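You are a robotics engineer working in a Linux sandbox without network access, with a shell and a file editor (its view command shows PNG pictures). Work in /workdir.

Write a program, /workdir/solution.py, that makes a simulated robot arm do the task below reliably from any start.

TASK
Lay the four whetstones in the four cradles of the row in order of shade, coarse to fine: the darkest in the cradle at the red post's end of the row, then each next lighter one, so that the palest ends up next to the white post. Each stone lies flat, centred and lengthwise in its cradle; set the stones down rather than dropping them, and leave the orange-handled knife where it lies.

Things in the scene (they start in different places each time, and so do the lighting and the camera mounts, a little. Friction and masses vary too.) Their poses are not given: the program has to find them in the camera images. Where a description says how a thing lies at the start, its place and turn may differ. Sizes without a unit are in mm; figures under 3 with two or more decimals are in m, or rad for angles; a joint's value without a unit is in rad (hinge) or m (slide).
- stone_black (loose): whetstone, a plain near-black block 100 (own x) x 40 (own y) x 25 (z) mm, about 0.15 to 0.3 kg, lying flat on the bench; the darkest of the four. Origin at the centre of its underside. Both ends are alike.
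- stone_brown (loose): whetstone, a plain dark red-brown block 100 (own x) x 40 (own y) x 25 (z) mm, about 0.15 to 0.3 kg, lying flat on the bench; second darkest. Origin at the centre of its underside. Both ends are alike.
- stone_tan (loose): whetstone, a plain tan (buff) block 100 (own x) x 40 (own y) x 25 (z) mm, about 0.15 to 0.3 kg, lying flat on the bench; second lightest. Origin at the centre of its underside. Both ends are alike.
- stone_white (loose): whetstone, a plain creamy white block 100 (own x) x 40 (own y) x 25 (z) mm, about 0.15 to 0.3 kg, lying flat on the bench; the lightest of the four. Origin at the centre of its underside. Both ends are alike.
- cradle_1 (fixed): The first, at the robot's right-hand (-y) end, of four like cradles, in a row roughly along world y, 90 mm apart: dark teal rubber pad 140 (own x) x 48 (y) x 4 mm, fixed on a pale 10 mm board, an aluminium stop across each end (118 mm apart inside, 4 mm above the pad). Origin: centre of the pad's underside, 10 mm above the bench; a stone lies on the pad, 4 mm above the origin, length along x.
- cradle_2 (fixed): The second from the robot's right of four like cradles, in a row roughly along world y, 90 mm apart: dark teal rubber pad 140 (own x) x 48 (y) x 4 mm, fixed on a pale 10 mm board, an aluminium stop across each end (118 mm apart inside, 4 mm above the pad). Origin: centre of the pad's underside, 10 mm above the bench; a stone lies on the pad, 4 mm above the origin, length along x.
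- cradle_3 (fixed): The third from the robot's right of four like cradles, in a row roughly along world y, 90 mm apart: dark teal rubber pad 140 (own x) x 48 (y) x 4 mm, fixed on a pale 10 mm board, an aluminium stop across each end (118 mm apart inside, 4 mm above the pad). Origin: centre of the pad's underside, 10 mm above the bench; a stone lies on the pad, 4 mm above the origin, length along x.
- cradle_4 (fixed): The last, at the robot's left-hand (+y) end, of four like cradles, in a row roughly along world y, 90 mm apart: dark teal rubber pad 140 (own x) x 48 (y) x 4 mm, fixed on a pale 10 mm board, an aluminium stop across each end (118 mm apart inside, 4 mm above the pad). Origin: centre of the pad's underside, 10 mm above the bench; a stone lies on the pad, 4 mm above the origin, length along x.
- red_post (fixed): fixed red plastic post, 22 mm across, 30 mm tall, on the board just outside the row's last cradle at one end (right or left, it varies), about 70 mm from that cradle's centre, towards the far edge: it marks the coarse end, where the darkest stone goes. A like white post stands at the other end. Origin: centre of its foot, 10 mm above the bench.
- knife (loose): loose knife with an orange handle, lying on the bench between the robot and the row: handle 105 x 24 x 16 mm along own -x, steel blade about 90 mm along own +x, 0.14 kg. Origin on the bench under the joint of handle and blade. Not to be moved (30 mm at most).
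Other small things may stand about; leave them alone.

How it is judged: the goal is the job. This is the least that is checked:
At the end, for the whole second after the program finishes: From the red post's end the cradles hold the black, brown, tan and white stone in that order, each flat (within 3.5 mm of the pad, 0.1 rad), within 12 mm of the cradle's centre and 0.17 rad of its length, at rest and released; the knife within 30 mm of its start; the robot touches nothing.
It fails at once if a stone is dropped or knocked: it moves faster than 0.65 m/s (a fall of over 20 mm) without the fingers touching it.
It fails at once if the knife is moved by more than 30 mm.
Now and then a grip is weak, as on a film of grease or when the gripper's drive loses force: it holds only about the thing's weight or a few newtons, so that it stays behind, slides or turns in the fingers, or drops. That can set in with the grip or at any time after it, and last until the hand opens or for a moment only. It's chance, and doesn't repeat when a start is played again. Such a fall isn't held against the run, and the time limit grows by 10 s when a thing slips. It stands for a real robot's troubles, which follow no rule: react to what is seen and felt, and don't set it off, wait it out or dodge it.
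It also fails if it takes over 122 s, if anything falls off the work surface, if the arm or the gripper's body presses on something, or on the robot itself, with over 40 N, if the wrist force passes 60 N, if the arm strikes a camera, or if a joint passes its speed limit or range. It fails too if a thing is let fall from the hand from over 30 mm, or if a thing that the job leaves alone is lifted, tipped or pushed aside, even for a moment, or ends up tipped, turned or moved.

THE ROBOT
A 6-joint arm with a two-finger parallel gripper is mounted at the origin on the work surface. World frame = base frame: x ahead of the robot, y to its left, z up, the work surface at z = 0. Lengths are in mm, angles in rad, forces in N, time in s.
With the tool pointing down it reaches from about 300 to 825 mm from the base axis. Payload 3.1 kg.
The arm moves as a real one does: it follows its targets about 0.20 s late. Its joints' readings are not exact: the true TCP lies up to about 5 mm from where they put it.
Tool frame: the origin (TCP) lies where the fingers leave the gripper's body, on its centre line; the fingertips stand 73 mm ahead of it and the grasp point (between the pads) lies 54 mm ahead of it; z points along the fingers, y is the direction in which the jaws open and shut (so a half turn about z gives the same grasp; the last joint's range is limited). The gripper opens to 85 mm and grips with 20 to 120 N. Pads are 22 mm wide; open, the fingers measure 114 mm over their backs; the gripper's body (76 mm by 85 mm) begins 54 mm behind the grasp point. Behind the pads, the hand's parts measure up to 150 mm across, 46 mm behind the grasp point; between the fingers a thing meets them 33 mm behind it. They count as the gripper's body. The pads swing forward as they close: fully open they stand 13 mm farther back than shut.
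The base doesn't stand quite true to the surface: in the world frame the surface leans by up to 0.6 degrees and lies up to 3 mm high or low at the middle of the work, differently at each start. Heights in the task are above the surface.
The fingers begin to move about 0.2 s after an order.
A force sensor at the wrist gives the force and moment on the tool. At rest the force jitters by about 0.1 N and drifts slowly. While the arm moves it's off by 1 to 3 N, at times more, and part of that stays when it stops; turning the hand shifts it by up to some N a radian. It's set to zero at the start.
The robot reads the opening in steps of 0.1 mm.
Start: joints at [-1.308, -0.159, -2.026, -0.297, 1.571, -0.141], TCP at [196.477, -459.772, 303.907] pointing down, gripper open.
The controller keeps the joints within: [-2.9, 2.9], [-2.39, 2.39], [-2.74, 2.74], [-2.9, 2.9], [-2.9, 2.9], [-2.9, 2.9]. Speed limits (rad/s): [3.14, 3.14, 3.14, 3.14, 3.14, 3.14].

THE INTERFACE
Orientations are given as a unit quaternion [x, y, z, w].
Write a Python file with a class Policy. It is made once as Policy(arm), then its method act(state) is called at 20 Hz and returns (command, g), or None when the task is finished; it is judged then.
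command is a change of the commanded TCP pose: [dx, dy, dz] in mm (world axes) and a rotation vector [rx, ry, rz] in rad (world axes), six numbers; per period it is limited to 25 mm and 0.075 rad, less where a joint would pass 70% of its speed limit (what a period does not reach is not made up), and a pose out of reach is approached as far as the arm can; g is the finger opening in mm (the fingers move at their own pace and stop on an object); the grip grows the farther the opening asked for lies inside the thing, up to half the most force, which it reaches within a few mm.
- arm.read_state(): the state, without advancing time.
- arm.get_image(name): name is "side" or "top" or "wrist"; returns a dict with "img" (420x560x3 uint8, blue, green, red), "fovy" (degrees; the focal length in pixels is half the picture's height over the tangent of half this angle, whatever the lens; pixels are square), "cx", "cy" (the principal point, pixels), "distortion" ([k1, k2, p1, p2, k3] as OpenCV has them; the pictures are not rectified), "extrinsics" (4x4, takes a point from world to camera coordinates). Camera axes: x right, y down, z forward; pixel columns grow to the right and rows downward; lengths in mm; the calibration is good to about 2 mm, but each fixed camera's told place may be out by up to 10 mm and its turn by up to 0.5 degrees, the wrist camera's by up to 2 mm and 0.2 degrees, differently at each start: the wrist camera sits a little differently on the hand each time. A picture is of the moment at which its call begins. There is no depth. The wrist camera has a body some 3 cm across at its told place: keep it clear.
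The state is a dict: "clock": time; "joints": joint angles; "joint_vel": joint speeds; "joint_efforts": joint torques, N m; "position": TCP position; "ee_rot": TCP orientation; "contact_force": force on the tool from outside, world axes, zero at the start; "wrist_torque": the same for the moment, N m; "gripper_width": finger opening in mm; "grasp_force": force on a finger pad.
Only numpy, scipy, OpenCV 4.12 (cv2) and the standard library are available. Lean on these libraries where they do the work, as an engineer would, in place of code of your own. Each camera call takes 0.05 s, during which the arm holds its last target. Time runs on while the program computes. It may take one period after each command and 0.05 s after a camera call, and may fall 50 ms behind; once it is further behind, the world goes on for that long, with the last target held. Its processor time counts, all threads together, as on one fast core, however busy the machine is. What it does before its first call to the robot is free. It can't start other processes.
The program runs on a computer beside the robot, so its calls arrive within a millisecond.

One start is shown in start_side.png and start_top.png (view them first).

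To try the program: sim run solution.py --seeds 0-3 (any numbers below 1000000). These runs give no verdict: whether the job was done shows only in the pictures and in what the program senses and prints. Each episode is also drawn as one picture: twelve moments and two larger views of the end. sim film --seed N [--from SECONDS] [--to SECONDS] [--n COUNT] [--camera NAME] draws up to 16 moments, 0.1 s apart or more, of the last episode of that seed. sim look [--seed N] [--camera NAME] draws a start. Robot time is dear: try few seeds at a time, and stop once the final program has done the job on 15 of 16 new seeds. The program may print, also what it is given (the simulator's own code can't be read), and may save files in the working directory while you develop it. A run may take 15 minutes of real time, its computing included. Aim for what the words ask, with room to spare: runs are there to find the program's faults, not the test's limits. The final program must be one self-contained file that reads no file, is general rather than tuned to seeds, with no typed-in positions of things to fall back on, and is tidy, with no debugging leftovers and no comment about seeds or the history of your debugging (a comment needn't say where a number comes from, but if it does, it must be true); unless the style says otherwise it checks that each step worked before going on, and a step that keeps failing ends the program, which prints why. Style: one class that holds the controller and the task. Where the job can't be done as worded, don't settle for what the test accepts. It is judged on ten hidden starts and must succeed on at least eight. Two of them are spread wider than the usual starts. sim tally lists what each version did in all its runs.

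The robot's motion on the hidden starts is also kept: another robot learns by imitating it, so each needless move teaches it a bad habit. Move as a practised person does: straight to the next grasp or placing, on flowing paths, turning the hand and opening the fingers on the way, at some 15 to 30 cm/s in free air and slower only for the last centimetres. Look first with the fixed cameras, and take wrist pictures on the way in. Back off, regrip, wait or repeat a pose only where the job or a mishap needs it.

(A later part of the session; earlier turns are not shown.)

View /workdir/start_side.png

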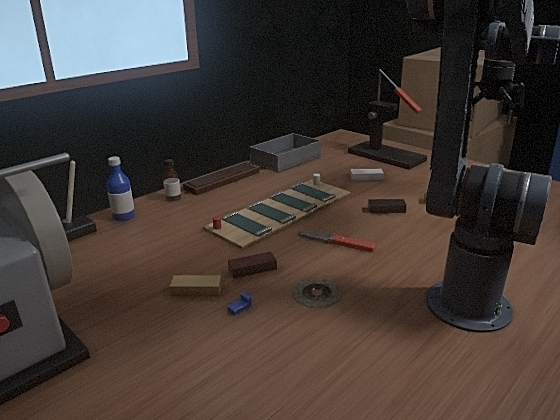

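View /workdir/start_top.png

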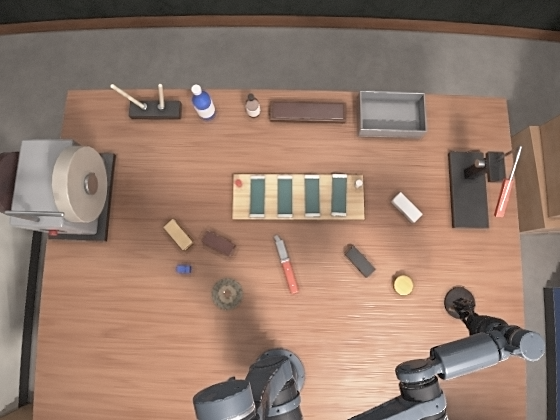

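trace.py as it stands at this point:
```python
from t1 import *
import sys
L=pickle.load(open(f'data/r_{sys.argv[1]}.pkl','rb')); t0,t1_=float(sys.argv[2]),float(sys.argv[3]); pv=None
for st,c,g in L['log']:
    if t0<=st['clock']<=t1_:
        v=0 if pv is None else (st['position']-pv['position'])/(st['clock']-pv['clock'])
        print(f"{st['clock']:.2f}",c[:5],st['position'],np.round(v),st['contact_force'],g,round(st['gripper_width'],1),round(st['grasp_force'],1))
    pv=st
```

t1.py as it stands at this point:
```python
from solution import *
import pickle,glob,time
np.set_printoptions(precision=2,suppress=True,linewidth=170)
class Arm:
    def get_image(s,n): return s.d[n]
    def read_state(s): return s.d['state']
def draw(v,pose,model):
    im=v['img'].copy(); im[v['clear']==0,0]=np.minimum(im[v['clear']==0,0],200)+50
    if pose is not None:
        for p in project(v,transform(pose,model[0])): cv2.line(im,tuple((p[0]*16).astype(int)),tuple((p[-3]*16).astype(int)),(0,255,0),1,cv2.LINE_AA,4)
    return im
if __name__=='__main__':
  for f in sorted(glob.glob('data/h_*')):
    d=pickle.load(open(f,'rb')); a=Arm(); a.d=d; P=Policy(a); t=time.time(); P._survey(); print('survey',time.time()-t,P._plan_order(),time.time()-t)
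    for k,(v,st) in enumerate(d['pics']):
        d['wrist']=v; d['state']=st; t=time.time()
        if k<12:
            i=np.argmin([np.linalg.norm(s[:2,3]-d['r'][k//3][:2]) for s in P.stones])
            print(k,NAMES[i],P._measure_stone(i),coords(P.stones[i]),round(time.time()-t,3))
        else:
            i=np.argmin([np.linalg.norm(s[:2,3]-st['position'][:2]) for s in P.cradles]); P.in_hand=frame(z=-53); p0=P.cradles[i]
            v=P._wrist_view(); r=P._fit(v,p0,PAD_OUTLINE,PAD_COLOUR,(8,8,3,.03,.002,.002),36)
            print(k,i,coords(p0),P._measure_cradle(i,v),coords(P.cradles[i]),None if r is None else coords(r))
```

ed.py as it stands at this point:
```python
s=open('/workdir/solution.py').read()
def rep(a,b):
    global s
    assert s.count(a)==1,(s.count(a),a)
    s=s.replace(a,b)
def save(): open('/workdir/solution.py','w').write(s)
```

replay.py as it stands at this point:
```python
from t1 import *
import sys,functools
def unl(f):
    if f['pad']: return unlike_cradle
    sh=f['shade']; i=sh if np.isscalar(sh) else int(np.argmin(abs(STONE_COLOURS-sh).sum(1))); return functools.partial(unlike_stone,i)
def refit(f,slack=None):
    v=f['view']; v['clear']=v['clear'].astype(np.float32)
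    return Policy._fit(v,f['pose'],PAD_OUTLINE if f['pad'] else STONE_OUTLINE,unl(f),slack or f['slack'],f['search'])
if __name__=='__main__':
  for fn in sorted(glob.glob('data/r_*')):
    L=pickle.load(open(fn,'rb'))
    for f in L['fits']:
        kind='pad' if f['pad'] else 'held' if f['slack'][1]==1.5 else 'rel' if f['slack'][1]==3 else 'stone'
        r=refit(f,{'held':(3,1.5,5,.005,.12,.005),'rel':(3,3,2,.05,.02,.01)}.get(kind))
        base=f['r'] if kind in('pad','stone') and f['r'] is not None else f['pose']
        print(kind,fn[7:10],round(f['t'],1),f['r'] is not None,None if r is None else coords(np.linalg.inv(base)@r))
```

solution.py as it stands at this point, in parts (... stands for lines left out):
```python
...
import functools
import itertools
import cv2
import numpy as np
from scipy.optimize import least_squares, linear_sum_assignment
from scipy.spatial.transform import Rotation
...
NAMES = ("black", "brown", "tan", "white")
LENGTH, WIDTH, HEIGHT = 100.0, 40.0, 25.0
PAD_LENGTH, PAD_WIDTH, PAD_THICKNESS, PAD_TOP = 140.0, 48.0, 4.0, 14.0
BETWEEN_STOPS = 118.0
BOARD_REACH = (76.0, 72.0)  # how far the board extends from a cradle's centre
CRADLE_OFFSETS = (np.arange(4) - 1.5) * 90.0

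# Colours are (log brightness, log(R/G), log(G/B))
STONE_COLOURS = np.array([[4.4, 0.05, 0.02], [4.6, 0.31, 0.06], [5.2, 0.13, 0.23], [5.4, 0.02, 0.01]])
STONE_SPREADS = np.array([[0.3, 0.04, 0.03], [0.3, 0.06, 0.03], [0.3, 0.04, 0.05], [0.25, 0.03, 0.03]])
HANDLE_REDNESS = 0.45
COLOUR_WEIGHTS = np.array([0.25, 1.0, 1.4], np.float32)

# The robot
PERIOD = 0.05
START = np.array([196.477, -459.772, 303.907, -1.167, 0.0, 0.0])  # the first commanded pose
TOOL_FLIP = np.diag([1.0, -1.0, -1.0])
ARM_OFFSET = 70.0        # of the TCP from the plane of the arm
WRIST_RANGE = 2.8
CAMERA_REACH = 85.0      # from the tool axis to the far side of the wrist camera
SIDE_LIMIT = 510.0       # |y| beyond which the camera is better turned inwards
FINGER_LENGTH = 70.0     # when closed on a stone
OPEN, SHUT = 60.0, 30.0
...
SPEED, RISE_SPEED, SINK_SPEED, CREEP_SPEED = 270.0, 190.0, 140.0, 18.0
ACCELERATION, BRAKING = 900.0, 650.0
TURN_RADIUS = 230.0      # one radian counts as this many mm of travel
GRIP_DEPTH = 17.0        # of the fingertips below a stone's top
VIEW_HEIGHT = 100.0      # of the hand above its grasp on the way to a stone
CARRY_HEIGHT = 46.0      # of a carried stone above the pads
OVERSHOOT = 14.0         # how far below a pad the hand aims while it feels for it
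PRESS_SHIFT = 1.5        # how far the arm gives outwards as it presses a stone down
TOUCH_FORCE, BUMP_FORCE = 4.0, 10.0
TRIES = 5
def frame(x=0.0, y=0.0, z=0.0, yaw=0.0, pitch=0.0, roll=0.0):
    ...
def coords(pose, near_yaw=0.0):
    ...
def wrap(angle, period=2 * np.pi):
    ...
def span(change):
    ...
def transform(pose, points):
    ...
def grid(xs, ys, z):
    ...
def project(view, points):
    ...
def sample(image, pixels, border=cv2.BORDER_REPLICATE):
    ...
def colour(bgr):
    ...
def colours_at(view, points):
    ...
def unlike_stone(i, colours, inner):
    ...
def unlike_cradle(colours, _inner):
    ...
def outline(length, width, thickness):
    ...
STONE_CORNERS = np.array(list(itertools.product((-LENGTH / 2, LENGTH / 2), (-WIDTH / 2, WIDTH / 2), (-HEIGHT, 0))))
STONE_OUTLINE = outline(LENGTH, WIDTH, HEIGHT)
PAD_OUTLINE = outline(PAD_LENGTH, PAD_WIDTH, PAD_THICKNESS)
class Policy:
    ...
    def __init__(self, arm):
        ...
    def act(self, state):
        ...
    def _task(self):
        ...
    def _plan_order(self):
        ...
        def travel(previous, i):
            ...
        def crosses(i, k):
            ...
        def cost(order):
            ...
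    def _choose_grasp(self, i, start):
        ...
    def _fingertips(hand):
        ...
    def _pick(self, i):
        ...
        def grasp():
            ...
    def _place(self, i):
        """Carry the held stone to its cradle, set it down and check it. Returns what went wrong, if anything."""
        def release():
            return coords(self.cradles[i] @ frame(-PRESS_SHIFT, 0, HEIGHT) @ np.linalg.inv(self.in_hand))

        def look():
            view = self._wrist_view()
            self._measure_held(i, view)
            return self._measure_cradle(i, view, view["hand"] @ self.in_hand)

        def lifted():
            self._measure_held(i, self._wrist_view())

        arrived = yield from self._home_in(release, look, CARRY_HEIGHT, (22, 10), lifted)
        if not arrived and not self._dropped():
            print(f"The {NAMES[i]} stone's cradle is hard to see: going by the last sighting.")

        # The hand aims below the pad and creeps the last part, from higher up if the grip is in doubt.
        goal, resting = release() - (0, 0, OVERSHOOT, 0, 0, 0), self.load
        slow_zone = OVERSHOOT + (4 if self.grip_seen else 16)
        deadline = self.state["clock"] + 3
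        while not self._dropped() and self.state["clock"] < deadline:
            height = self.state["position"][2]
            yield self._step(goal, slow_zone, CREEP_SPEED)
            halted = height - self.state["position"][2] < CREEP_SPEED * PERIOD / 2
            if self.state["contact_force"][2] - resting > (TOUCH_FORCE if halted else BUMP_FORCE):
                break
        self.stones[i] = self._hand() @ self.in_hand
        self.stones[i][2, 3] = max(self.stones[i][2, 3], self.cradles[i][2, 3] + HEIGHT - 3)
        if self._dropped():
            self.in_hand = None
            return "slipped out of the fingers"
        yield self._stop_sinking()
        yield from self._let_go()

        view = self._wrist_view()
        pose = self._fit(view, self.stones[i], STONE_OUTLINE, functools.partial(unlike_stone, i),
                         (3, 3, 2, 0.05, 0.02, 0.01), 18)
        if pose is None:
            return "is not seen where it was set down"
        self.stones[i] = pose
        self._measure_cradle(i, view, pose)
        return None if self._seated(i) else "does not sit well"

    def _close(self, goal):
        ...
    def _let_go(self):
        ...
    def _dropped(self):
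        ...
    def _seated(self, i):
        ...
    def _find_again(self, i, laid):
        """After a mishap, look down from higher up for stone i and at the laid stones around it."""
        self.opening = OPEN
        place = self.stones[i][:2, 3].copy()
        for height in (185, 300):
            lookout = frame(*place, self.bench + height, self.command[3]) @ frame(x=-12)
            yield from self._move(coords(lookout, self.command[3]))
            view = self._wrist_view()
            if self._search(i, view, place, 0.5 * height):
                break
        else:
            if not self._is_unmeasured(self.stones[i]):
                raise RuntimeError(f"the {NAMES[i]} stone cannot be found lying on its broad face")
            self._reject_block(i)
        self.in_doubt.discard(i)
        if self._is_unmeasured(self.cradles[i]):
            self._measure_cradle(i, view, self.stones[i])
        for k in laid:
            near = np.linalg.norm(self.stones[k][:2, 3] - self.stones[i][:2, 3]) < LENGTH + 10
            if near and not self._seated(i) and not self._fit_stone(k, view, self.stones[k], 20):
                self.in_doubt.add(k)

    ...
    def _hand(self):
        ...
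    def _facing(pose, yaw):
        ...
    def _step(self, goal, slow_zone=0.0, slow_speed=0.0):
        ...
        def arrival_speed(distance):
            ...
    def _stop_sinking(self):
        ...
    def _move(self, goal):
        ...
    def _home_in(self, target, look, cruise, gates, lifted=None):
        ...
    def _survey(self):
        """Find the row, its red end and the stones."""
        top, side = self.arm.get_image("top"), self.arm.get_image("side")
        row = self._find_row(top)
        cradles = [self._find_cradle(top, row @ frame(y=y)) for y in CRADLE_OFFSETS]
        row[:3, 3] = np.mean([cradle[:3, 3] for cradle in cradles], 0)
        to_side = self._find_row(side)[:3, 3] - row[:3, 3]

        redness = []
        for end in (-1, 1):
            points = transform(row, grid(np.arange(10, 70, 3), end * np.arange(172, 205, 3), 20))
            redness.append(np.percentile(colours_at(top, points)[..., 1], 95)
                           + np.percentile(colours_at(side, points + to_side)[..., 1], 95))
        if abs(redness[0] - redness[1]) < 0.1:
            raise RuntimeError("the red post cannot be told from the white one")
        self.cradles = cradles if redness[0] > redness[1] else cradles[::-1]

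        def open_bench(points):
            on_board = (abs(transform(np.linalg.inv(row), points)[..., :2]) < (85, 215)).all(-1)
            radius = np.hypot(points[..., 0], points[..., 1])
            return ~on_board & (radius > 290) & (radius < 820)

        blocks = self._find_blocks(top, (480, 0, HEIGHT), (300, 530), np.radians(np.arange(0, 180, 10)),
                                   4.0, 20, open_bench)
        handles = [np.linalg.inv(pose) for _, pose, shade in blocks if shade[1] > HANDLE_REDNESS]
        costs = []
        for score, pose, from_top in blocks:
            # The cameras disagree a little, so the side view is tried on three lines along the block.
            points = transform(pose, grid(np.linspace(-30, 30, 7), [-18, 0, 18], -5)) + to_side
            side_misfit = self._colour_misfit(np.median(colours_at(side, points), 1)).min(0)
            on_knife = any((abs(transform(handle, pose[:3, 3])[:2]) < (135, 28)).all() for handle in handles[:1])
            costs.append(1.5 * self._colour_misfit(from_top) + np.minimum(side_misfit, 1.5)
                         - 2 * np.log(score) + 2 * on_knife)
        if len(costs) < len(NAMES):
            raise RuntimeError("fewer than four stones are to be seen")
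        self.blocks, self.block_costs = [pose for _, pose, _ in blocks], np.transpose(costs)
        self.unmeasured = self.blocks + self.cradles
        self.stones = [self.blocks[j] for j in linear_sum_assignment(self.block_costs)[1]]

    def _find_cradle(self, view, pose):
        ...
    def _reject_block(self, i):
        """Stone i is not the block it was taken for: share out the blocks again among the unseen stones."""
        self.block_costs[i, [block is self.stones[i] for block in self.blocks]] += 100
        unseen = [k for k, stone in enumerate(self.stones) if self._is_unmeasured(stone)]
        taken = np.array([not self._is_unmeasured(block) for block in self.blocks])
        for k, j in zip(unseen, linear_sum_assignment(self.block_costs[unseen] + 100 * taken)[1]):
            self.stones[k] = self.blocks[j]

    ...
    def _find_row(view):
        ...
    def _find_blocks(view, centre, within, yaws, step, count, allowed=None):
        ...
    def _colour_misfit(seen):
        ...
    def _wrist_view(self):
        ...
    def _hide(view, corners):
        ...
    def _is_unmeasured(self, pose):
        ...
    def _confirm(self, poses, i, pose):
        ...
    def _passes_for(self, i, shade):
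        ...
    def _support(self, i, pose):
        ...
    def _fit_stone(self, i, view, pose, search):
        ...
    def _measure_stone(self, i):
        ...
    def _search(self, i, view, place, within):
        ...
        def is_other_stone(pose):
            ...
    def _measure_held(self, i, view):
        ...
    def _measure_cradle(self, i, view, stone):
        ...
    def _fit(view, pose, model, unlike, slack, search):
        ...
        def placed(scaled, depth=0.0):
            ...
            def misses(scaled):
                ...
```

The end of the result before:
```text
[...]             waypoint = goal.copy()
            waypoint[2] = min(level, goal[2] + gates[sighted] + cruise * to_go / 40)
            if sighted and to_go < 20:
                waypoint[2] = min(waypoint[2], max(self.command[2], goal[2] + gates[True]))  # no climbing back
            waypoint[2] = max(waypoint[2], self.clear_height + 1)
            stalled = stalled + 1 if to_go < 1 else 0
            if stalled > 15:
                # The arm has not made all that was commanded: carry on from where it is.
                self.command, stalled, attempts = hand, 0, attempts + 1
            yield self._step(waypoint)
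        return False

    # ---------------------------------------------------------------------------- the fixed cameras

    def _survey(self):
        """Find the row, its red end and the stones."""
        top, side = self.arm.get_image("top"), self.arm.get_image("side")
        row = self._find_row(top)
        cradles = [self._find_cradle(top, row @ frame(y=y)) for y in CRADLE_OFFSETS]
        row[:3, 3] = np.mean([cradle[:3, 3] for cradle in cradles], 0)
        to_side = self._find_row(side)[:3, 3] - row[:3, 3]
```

```bash
cd /workdir; python3 trace.py 893604281 4.6 6.1 | cut -c1-130;  python3 trace.py 893604281 10.6 12.1 | cut -c1-130 | awk 'NR%2'; python3 - <<'E'
from t1 import *
for fn in sorted(glob.glob('data/r_*')+glob.glob('old/r_[234]*')):
    L=pickle.load(open(fn,'rb')); a=Arm(); a.d=L['fixed']; P=Policy(a); P._survey()
    c=P.block_costs; ch=linear_sum_assignment(c)[1]; rest=[j for j in range(c.shape[1]) if j not in ch]; j=min(rest,key=lambda j:c[:,j].min())
    print(fn,c[range(4),ch],'junk',c[:,j],P.blocks[j][:2,3])
E
```

```text
4.63 [649.84 -63.27 132.93   0.1   -0.  ] [ 628.38 -105.8   139.35] [104. 221.  -0.] [-0.44 -0.68 -2.07] 30.0 38.7 64.0
4.73 [651.68 -60.83 120.07   0.13  -0.  ] [637.26 -85.33 138.79] [ 89. 205.  -6.] [ 0.98 -1.92 -1.17] 30.0 38.7 64.0
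4.78 [651.72 -60.83 113.63   0.13  -0.  ] [640.58 -75.87 137.96] [ 66. 189. -17.] [-0.04 -1.34 -0.32] 30.0 38.7 64.0
4.83 [651.72 -60.83 108.74   0.13  -0.  ] [643.29 -69.07 135.54] [ 54. 136. -48.] [ 0.57 -1.01 -0.02] 30.0 38.7 64.1
4.88 [651.72 -60.83 105.47   0.13  -0.  ] [644.92 -66.05 130.1 ] [  33.   60. -109.] [ 0.69 -0.98 -0.19] 30.0 38.7 64.1
4.93 [651.72 -60.83 103.82   0.13  -0.  ] [646.19 -63.37 123.62] [  25.   53. -130.] [ 0.67 -1.87 -1.51] 30.0 38.7 64.1
4.98 [651.97 -60.91  99.93   0.14  -0.  ] [647.44 -61.44 117.84] [  25.   39. -116.] [ 0.45 -0.75 -1.67] 30.0 38.7 64.1
5.08 [651.97 -60.91  96.31   0.14  -0.  ] [649.19 -60.78 109.42] [ 17.   7. -84.] [ 0.36 -1.59 -2.36] 30.0 38.7 64.1
5.13 [651.97 -60.91  95.41   0.14  -0.  ] [649.97 -60.78 106.9 ] [ 16.   0. -50.] [ 0.38 -1.15 -1.51] 30.0 38.7 64.1
5.18 [651.97 -60.91  94.51   0.14  -0.  ] [650.8  -60.86 104.64] [ 17.  -1. -45.] [ 0.43 -1.1  -0.74] 30.0 38.7 64.1
5.23 [651.97 -60.91  93.61   0.14  -0.  ] [651.17 -60.94 101.9 ] [  7.  -2. -55.] [ 0.54 -0.73 -1.25] 30.0 38.7 64.1
5.28 [651.97 -60.91  92.71   0.14  -0.  ] [651.2  -61.04  99.25] [  1.  -2. -53.] [ 0.3  -1.16 -1.58] 30.0 38.7 64.1
5.33 [651.97 -60.91  91.81   0.14  -0.  ] [651.34 -61.23  97.36] [  3.  -4. -38.] [ 0.11 -1.14 -1.5 ] 30.0 38.7 64.1
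5.38 [651.97 -60.91  90.91   0.14  -0.  ] [651.5  -61.48  95.97] [  3.  -5. -28.] [ 0.18 -1.17 -1.34] 30.0 38.7 64.1
5.43 [651.97 -60.91  90.01   0.14  -0.  ] [651.58 -61.78  94.75] [  2.  -6. -25.] [ 0.33 -1.2  -1.43] 30.0 38.7 64.1
5.48 [651.97 -60.91  89.11   0.14  -0.  ] [651.63 -62.14  93.65] [  1.  -7. -22.] [ 0.35 -1.17 -1.24] 30.0 38.7 64.1
5.53 [651.97 -60.91  88.21   0.14  -0.  ] [651.68 -62.53  92.68] [  1.  -8. -19.] [ 0.4  -1.12 -1.23] 30.0 38.7 64.1
5.58 [651.97 -60.91  87.31   0.14  -0.  ] [651.71 -62.98  91.75] [  0.  -9. -19.] [ 0.43 -0.88 -1.35] 30.0 38.7 64.1
5.63 [651.97 -60.91  86.41   0.14  -0.  ] [651.89 -63.44  91.19] [  4.  -9. -11.] [-0.77 -0.51  2.95] 30.0 38.7 64.7
5.68 [651.97 -60.91  92.16   0.14  -0.  ] [652.36 -63.83  91.16] [ 9. -8. -1.] [-0.5  -0.59  4.06] 30.0 38.7 64.7
5.73 [651.97 -60.91  92.16   0.14  -0.  ] [652.71 -64.    91.01] [ 7. -3. -3.] [-1.61 -0.69  6.93] 60.0 38.7 65.1
5.78 [651.97 -60.91  92.16   0.14  -0.  ] [652.86 -63.87  91.04] [3. 2. 1.] [-1.64 -1.01  6.99] 60.0 38.7 65.2
5.83 [651.97 -60.91  92.16   0.14  -0.  ] [652.87 -63.81  91.05] [0. 1. 0.] [-1.5  -1.15  6.78] 60.0 38.7 65.1
5.88 [651.97 -60.91  92.16   0.14  -0.  ] [652.88 -63.82  91.04] [ 0. -0. -0.] [-1.75 -0.77  6.7 ] 60.0 38.7 65.1
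5.93 [651.97 -60.91  92.16   0.14  -0.  ] [652.89 -63.81  91.04] [0. 0. 0.] [-1.7  -0.85  6.58] 60.0 38.7 65.1
5.98 [651.97 -60.91  92.16   0.14  -0.  ] [652.51 -63.71  90.21] [ -8.   2. -17.] [ 0.92 -1.19  0.07] 60.0 44.6 0.0
6.03 [651.97 -60.91  94.41   0.14  -0.  ] [652.22 -63.69  89.87] [-6.  0. -7.] [ 0.47 -0.98 -0.03] 60.0 51.9 0.0
10.68 [641.34 113.89 118.62   0.06   0.  ] [625.76  91.07 135.91] [ 87. 187.  -6.] [ 1.43 -0.99 -1.98] 30.0 38.6 63.5
10.78 [641.06 113.61 107.75   0.06   0.  ] [631.41 106.72 133.05] [ 57. 151. -40.] [ 1.03 -0.44  0.19] 30.0 38.6 63.5
10.88 [641.47 113.69  99.68   0.06   0.  ] [634.56 112.75 120.74] [  22.   28. -140.] [ 0.94 -1.52 -1.72] 30.0 38.6 63.7
11.03 [641.47 113.69  95.     0.06   0.  ] [637.76 114.78 107.41] [ 27.   4. -56.] [ 0.3  -1.49 -1.1 ] 30.0 38.6 63.7
11.13 [641.47 113.69  93.2    0.06   0.  ] [639.78 114.41 101.74] [ 13.  -5. -62.] [ 0.79 -1.24 -1.73] 30.0 38.6 63.7
11.23 [641.47 113.69  91.4    0.06   0.  ] [640.41 113.56  96.82] [  7.  -9. -40.] [ 0.16 -1.13 -1.71] 30.0 38.6 63.7
11.33 [641.47 113.69  89.6    0.06   0.  ] [641.26 112.46  94.38] [  8. -12. -22.] [ 0.37 -1.44 -1.39] 30.0 38.6 63.7
11.43 [641.47 113.69  87.8    0.06   0.  ] [641.76 111.12  92.33] [  4. -14. -20.] [ 0.34 -1.42 -1.71] 30.0 38.6 63.7
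11.53 [641.47 113.69  86.     0.06   0.  ] [642.16 109.59  90.45] [  4. -15. -18.] [ 0.34 -1.46 -0.44] 30.0 38.6 63.7
11.63 [641.47 113.69  91.18   0.06   0.  ] [642.8  110.35  90.18] [ 7. 12. -2.] [-1.49 -1.85  5.84] 30.0 38.6 64.6
11.73 [641.47 113.69  91.18   0.06   0.  ] [643.39 111.04  90.19] [3. 5. 1.] [-1.07 -2.15  7.25] 60.0 38.6 64.9
11.83 [641.47 113.69  91.18   0.06   0.  ] [643.43 111.2   90.2 ] [0. 1. 0.] [-0.7  -2.29  6.82] 60.0 38.6 64.8
11.93 [641.47 113.69  91.18   0.06   0.  ] [642.87 111.42  89.22] [-11.   4. -20.] [-0.08 -0.99 -0.32] 60.0 44.6 0.0
12.08 [641.47 113.69 104.68   0.06   0.  ] [641.92 112.34  88.32] [-4.  7. -3.] [ 0.08 -1.32 -0.41] 60.0 59.9 0.0
data/r_1377159383.pkl [-0.43 -0.09 -1.74 -2.66] junk [2.99 3.01 2.96 1.12] [448. -38.]
data/r_2026780129.pkl [-0.88 -1.03 -2.25 -2.92] junk [2.87 2.91 3.07 1.04] [476.  -6.]
data/r_3191222361.pkl [-0.88 -1.04 -1.45 -2.67] junk [4.36 2.88 2.22 4.86] [ 488. -482.]
data/r_3266026491.pkl [-1.35 -1.03 -1.61 -2.78] junk [0.04 1.01 1.63 0.44] [388.  82.]
data/r_4096058370.pkl [-1.47 -0.37 -2.02 -2.91] junk [1.47 2.   3.47 3.09] [ 772. -274.]
data/r_725552236.pkl [-1.95 -0.12 -1.82 -2.7 ] junk [2.72 2.51 3.68 2.32] [460. -30.]
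data/r_893604281.pkl [-1.01 -0.86 -2.17 -2.96] junk [3.99 3.48 1.67 4.33] [240. 210.]
old/r_2333469301.pkl [-1.79 -0.73 -1.76 -2.86] junk [4.71 3.47 2.1  5.09] [632. 514.]
old/r_3205801417.pkl [-1.87 -1.39 -1.9  -3.34] junk [ 0.29  0.65  1.13 -0.49] [412.  54.]
old/r_3266026491.pkl [-1.35 -1.03 -1.61 -2.78] junk [0.04 1.01 1.63 0.44] [388.  82.]
old/r_3387392858.pkl [-1.84 -0.75 -1.78 -3.04] junk [2.32 1.5  3.43 3.58] [ 768. -286.]
old/r_4114453180.pkl [-1.85 -1.07 -1.11 -3.01] junk [3.2  2.53 3.52 3.24] [488. -54.]
```

```bash
cd /workdir; cat > t9.py <<'E'
from t1 import *
base=pickle.load(open('data/s_3205801417.pkl','rb'))
fb=Policy._find_blocks
def spy(*a):
    spy.r=fb(*a); return spy.r
Policy._find_blocks=staticmethod(spy)
for s in range(48):
    a=Arm(); a.d={n:dict(base[n],img=cv2.imread(f'looks/{n}_{s}.png')) for n in('top','side')}; P=Policy(a); P._survey()
    b=sorted(spy.r,key=lambda b:-b[2][1])[:2]; c=P.block_costs; ch=linear_sum_assignment(c)[1]; rest=[j for j in range(c.shape[1]) if j not in ch]; j=min(rest,key=lambda j:c[:,j].min())
    print(s,*[f'{x[0]:.1f} {x[2]} {x[1][:2,3]}' for x in b],'| worst true',c[range(4),ch].max().round(2),'junk',c[:,j].min().round(2),P.blocks[j][:2,3])
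E
python3 t9.py
```

```text
0 1.2 [5.2  0.42 0.11] [320.  22.] 1.0 [5.18 0.28 0.2 ] [432. 122.] | worst true -1.36 junk -0.5 [412.  54.]
1 1.3 [5.2  0.42 0.13] [304.  46.] 2.4 [4.82 0.31 0.07] [392. 466.] | worst true -0.97 junk 0.49 [396.  62.]
2 1.9 [5.   0.53 0.11] [392. -22.] 1.0 [4.87 0.31 0.23] [548. -38.] | worst true -1.12 junk 2.26 [480. -54.]
3 1.9 [5.14 0.47 0.11] [368. -14.] 1.0 [5.   0.26 0.19] [ 596. -282.] | worst true -0.63 junk 2.05 [664. 474.]
4 2.0 [5.15 0.48 0.12] [328. -22.] 1.0 [5.05 0.29 0.19] [428. 350.] | worst true -0.77 junk 1.36 [ 760. -306.]
5 1.9 [5.06 0.5  0.11] [332.  10.] 2.3 [4.74 0.27 0.05] [492.  86.] | worst true -1.2 junk 2.07 [272. 358.]
6 1.9 [4.86 0.49 0.13] [312.  -6.] 1.0 [4.95 0.31 0.24] [412. 414.] | worst true -0.4 junk 2.3 [ 768. -286.]
7 2.3 [5.11 0.5  0.1 ] [356. -30.] 2.3 [4.78 0.28 0.04] [ 472. -390.] | worst true -0.89 junk 2.01 [452. -22.]
8 2.2 [4.81 0.52 0.11] [340.  30.] 2.2 [4.67 0.28 0.06] [456. 170.] | worst true -1.18 junk 1.91 [ 212. -514.]
9 1.9 [5.14 0.48 0.12] [336.  22.] 0.9 [5.03 0.29 0.21] [452. -30.] | worst true -1.04 junk 1.83 [780. 242.]
10 2.2 [5.01 0.53 0.12] [400.  -6.] 0.9 [4.86 0.3  0.2 ] [ 744. -298.] | worst true -0.28 junk 2.66 [492.  -2.]
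11 1.3 [5.22 0.41 0.13] [304. -62.] 1.0 [4.84 0.3  0.24] [372. 254.] | worst true -1.0 junk 0.42 [392. -86.]
12 1.9 [5.13 0.49 0.11] [300. -34.] 1.2 [4.96 0.28 0.19] [280. 386.] | worst true -0.88 junk 0.53 [396. -38.]
13 1.9 [5.07 0.49 0.11] [352.  -6.] 0.9 [4.97 0.27 0.18] [536.  18.] | worst true -0.93 junk 1.31 [448.  -2.]
14 2.2 [4.99 0.54 0.12] [336. -22.] 2.2 [4.69 0.25 0.05] [448.  54.] | worst true -0.38 junk 1.93 [432. -38.]
15 1.8 [5.11 0.47 0.12] [376. -34.] 1.1 [5.01 0.27 0.19] [304. 390.] | worst true -0.21 junk 1.08 [468. -62.]
16 1.8 [5.09 0.51 0.12] [332.  14.] 1.1 [4.97 0.31 0.21] [372. 378.] | worst true -0.62 junk 2.44 [428.   2.]
17 1.8 [5.17 0.44 0.1 ] [304.  14.] 0.9 [5.01 0.25 0.17] [424. -22.] | worst true -0.55 junk 0.27 [400.  18.]
18 2.1 [4.85 0.53 0.12] [340.  26.] 1.3 [5.11 0.26 0.2 ] [432. 346.] | worst true 0.14 junk 1.81 [436.  14.]
19 1.9 [4.97 0.51 0.11] [324.  -6.] 2.1 [4.59 0.28 0.07] [460. 346.] | worst true -0.91 junk 1.97 [ 204. -522.]
20 2.0 [4.81 0.53 0.1 ] [384.   6.] 1.1 [4.97 0.28 0.16] [508.  38.] | worst true 0.0 junk 2.11 [476. -18.]
21 2.0 [5.03 0.51 0.13] [336.  14.] 1.0 [5.09 0.28 0.19] [448.  90.] | worst true -0.89 junk 2.11 [276. 174.]
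22 1.9 [5.08 0.52 0.1 ] [320.  -6.] 1.0 [5.03 0.29 0.16] [308. -74.] | worst true -0.87 junk 1.52 [416. -14.]
23 2.4 [5.07 0.51 0.12] [376.  -2.] 1.2 [4.92 0.26 0.17] [448. 398.] | worst true -0.47 junk 1.09 [468.  -6.]
24 2.0 [5.04 0.54 0.12] [356. -58.] 1.0 [4.87 0.29 0.22] [ 464. -530.] | worst true -0.86 junk 1.87 [604. 254.]
25 2.0 [5.09 0.49 0.12] [ 328. -134.] 0.9 [5.12 0.26 0.16] [548. -90.] | worst true -0.34 junk 1.97 [ 408. -190.]
26 2.0 [4.86 0.49 0.11] [340.  10.] 2.4 [4.83 0.28 0.06] [408. 246.] | worst true -1.19 junk 1.98 [360. 330.]
27 2.3 [4.95 0.54 0.11] [328. -10.] 1.0 [4.92 0.29 0.17] [336. -74.] | worst true -1.19 junk 0.98 [424. -14.]
28 1.9 [5.02 0.53 0.12] [284. -62.] 1.1 [4.86 0.3  0.21] [364. 390.] | worst true -1.02 junk 1.45 [376. -86.]
29 1.9 [5.11 0.5  0.13] [352. -54.] 1.0 [5.01 0.29 0.23] [ 528. -186.] | worst true 0.9 junk 1.82 [448. -46.]
30 1.7 [5.04 0.52 0.11] [332. 106.] 1.0 [4.52 0.31 0.18] [ 624. -526.] | worst true -1.11 junk 1.88 [424. 126.]
31 1.8 [5.1  0.5  0.11] [364.  50.] 2.0 [4.59 0.28 0.06] [ 396. -426.] | worst true -0.88 junk 2.05 [ 204. -514.]
32 1.7 [5.09 0.5  0.12] [368. -14.] 0.9 [4.94 0.28 0.21] [ 192. -514.] | worst true -0.96 junk 2.15 [400. 350.]
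33 1.4 [5.18 0.45 0.12] [312.  70.] 1.0 [5.04 0.31 0.22] [740. 330.] | worst true -1.02 junk 2.49 [312. 278.]
34 2.1 [4.98 0.51 0.12] [308. -38.] 1.1 [4.93 0.3  0.18] [428. 314.] | worst true -0.35 junk 2.01 [ 764. -278.]
35 2.1 [5.11 0.48 0.12] [304.   2.] 0.9 [5.04 0.28 0.19] [764.  22.] | worst true -0.74 junk 2.14 [392.  38.]
36 2.1 [4.98 0.54 0.11] [328.  22.] 1.0 [4.86 0.3  0.2 ] [476.  -6.] | worst true -0.84 junk 1.11 [420.  38.]
37 1.8 [5.08 0.51 0.11] [356. -54.] 2.7 [4.69 0.29 0.06] [ 408. -142.] | worst true -1.66 junk 1.41 [272. 298.]
38 2.0 [5.06 0.51 0.12] [328. -66.] 1.0 [4.98 0.31 0.21] [384. 338.] | worst true -1.07 junk 1.28 [424. -70.]
39 1.7 [4.97 0.55 0.12] [392. -34.] 1.4 [4.77 0.32 0.2 ] [340. 410.] | worst true -1.0 junk 1.14 [484.  -2.]
40 1.8 [5.07 0.5  0.11] [356. -42.] 1.1 [4.93 0.31 0.17] [448.  -2.] | worst true -0.75 junk 2.29 [ 760. -306.]
41 2.0 [5.09 0.51 0.12] [348. -18.] 1.3 [4.95 0.32 0.19] [264. 330.] | worst true -0.76 junk 1.68 [268. 126.]
42 2.0 [5.07 0.51 0.11] [344.  18.] 1.1 [4.94 0.29 0.19] [440. 386.] | worst true -0.51 junk 2.21 [436.  -2.]
43 2.1 [5.03 0.53 0.12] [328. -42.] 1.0 [4.92 0.29 0.2 ] [440. -86.] | worst true -0.99 junk 2.41 [424. -26.]
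44 2.0 [5.12 0.49 0.11] [296. -54.] 0.9 [5.07 0.26 0.19] [ 372. -126.] | worst true -1.27 junk 1.46 [392. -58.]
45 1.6 [5.17 0.46 0.12] [316. -10.] 1.9 [4.68 0.34 0.07] [448. 434.] | worst true -0.92 junk 0.99 [416. 402.]
46 2.0 [5.1  0.5  0.13] [420.  90.] 2.3 [4.62 0.33 0.07] [468. 386.] | worst true -1.27 junk 1.95 [ 376. -106.]
47 2.2 [5.07 0.52 0.12] [388. -50.] 1.1 [4.91 0.32 0.2 ] [ 508. -526.] | worst true -0.84 junk 1.27 [480. -50.]
```

```bash
cd /workdir; python3 - <<'E'
from ed import *
rep("HANDLE_REDNESS = 0.45","HANDLE_REDNESS = 0.38  # the knife's handle is redder than this, the stones and the bench are not")
rep('''        handles = [np.linalg.inv(pose) for _, pose, shade in blocks if shade[1] > HANDLE_REDNESS]
        costs = []
''','''        if len(blocks) < len(NAMES):
            raise RuntimeError("fewer than four stones are to be seen")
        _, handle, reddest = max(blocks, key=lambda block: block[2][1])
        costs = []
''')
rep('''            on_knife = any((abs(transform(handle, pose[:3, 3])[:2]) < (135, 28)).all() for handle in handles[:1])
''','''            from_handle = transform(np.linalg.inv(handle), pose[:3, 3])[:2]
            on_knife = reddest[1] > HANDLE_REDNESS and (abs(from_handle) < (135, 28)).all()
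''')
rep('''        if len(costs) < len(NAMES):
            raise RuntimeError("fewer than four stones are to be seen")
''','')
rep('''        for k, j in zip(unseen, linear_sum_assignment(self.block_costs[unseen] + 100 * taken)[1]):
''','''        costs = self.block_costs + 100 * taken
        for k, j in zip(unseen, linear_sum_assignment(costs[unseen])[1]):
            if costs[k, j] > 1:
                raise RuntimeError(f"nothing else in view looks like the {NAMES[k]} stone")
''')
rep('''            height = self.state["position"][2]
            yield self._step(goal, slow_zone, CREEP_SPEED)
''','''            aim, height = goal.copy(), self.state["position"][2]
            if height < goal[2] + OVERSHOOT + 12:
                aim[:2] += 0.7 * (goal[:2] - self.state["position"][:2])  # the creeping arm tends to drift
            yield self._step(aim, slow_zone, CREEP_SPEED)
''')
rep('''            lookout = frame(*place, self.bench + height, self.command[3]) @ frame(x=-12)
''','''            lookout = frame(*place, self.bench + height, self.command[3]) @ frame(x=-12)
            if height > 250:  # the view is wide enough to keep away from the tall things at the sides
                lookout[1, 3] = np.clip(lookout[1, 3], CAMERA_REACH - SIDE_LIMIT, SIDE_LIMIT - CAMERA_REACH)
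''')
save()
E
python3 t9.py | awk '{print $(NF-5),$(NF-4),$(NF-3),$(NF-2)}' | tr '\n' ';' | cut -c1-1400; echo; awk 'length>120{print FILENAME": "FNR}' solution.py; md5sum solution.py; sim run solution.py --seeds 1000-1003
```

```text
true -1.36 junk 1.5;-0.97 junk 1.94 [;true -1.12 junk 2.26;true -0.63 junk 2.05;-0.77 junk 1.36 [;true -1.2 junk 2.07;-0.4 junk 2.3 [;true -0.89 junk 2.01;-1.18 junk 1.91 [;true -1.04 junk 1.83;true -0.28 junk 2.66;true -1.0 junk 2.42;true -0.88 junk 0.53;true -0.93 junk 1.31;true -0.38 junk 1.93;true -0.21 junk 1.08;true -0.62 junk 2.44;true -0.55 junk 2.03;true 0.14 junk 1.81;-0.91 junk 1.97 [;true 0.0 junk 2.11;true -0.89 junk 2.11;true -0.87 junk 1.52;true -0.47 junk 1.09;true -0.86 junk 1.87;-0.34 junk 1.97 [;true -1.19 junk 1.98;true -1.19 junk 0.98;true -1.02 junk 1.45;true 0.9 junk 1.82;true -1.11 junk 1.88;-0.88 junk 2.05 [;true -0.96 junk 2.15;true -1.02 junk 2.49;-0.35 junk 2.01 [;true -0.74 junk 2.14;true -0.84 junk 1.11;true -1.66 junk 1.41;true -1.07 junk 1.28;true -1.0 junk 1.14;-0.75 junk 2.29 [;true -0.76 junk 1.68;true -0.51 junk 2.21;true -0.99 junk 2.41;true -1.27 junk 1.46;true -0.92 junk 0.99;-1.27 junk 1.95 [;true -0.84 junk 1.27;

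23cacd595db83af0bd906a3b6ee40eae  solution.py
seed 1000: ran (24.68 s, 0.28 s of it while the program computed)
  peaks (forces smoothed over 0.04 s; joint_speed as a share of its limit): {'wrist_N': 6.59, 'joint_speed': 0.46}
  printed:
    All four stones lie in their cradles.
seed 1001: ran (27.78 s, 0.28 s of it while the program computed)
  peaks (forces smoothed over 0.04 s; joint_speed as a share of its limit): {'wrist_N': 9.6, 'joint_speed': 0.4}
  printed:
    The black stone is not seen where it was set down.
    All four stones lie in their cradles.
seed 1002: ran (24.46 s, 0.21 s of it while the program computed)
  peaks (forces smoothed over 0.04 s; joint_speed as a share of its limit): {'wrist_N': 12.76, 'joint_speed': 0.42}
  printed:
    All four stones lie in their cradles.
seed 1003: ran (24.93 s, 0.28 s of it while the program computed)
  peaks (forces smoothed over 0.04 s; joint_speed as a share of its limit): {'wrist_N': 9.1, 'joint_speed': 0.43}
  printed:
    All four stones lie in their cradles.
seed 1000 drawn, picture: /workdir/pics/film_24_1000.png
seed 1001 drawn, picture: /workdir/pics/film_24_1001.png
seed 1002 drawn, picture: /workdir/pics/film_24_1002.png
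seed 1003 drawn, picture: /workdir/pics/film_24_1003.png
4 run
```

```bash
cd /workdir; cat solution.py tail.py > dev.py; sim run dev.py --seeds 1001 | tee out.txt; K=$(awk '/key/{print $2}' out.txt); cat > show4.py <<'E'
from replay import *
L=pickle.load(open(f'data/r_{sys.argv[1]}.pkl','rb')); o=[]
for f in L['fits']:
    if not f['pad'] and f['r'] is None:
        f['view']['clear']=f['view']['clear'].astype(np.float32); print(f['t'],f['slack']); o.append(cv2.resize(np.hstack([f['view']['img'][40:300,140:420],draw(f['view'],f['pose'],STONE_OUTLINE)[40:300,140:420]]),None,fx=2,fy=2))
cv2.imwrite('m.png',np.vstack(o[:3]))
E
python3 show4.py $K
```

View /workdir/m.png

```text
seed 1001: ran (29.55 s, 0.25 s of it while the program computed)
  peaks (forces smoothed over 0.04 s; joint_speed as a share of its limit): {'wrist_N': 9.93, 'joint_speed': 0.39}
  printed:
    6.5 white from [ 529.83 -361.38   18.17    2.39] inhand [ -0.45  -1.21 -54.12   0.  ] touch dz 1.1 rel [ 0.38  0.7  25.58 -0.31]
    12.8 brown from [573.19 412.36  20.09   0.05] inhand [ -0.59  -1.5  -54.29   0.  ] touch dz -2.2 rel [ 0.78 -0.99 22.54  0.42]
    19.4 tan from [375.2  197.9   20.82   0.8 ] inhand [  3.98  -1.06 -57.76  -0.13] touch dz -1.6 rel [-5.94 -0.62 23.45  0.61]
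    22.6 black from [ 468.37 -194.14   19.22    0.73]  rel [-165.27  -23.63   26.47   35.42]
    The black stone slipped out of the fingers.
      t=23.60 fit failed pad=True slack=(8, 8, 1.5, 0.03, 0.002, 0.002)
    27.4 black from [ 468.23 -192.12   18.99    0.73] inhand [  0.19  -1.52 -54.16   0.  ] touch dz -1.6 rel [ 0.89 -0.71 23.1   0.46]
    All four stones lie in their cradles.
    key 2094317769
seed 1001 drawn, picture: /workdir/pics/film_25_1001.png
1 run
Traceback (most recent call last):
  File "/workdir/show4.py", line 6, in <module>
    cv2.imwrite('m.png',np.vstack(o[:3]))
                        ~~~~~~~~~^^^^^^^
ValueError: need at least one array to concatenate
```

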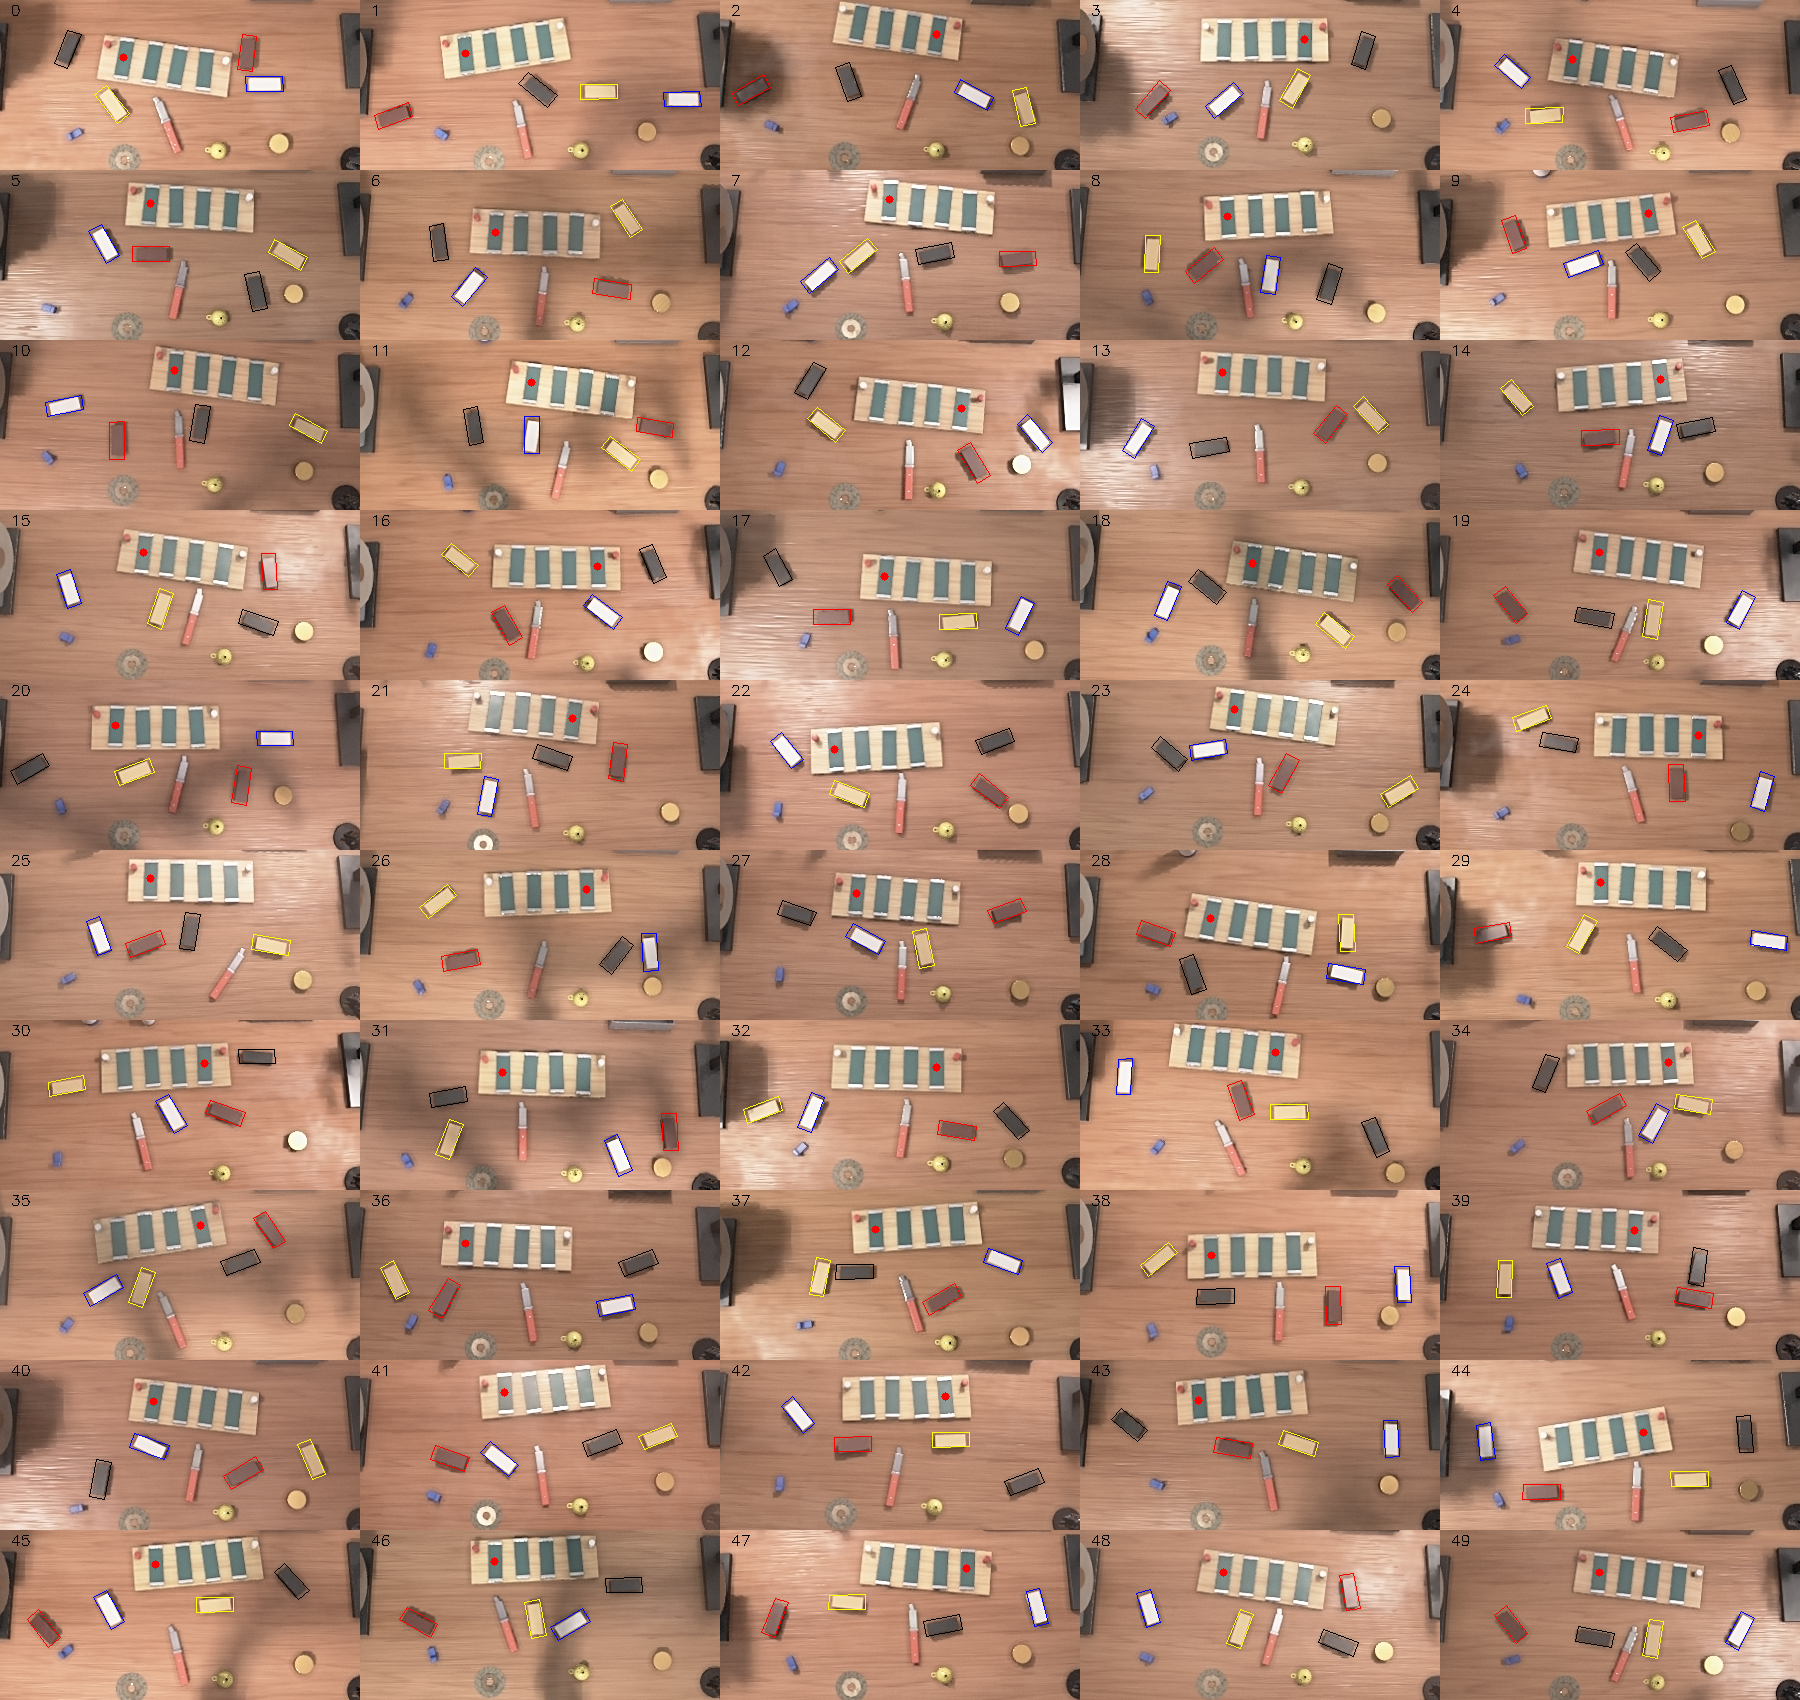

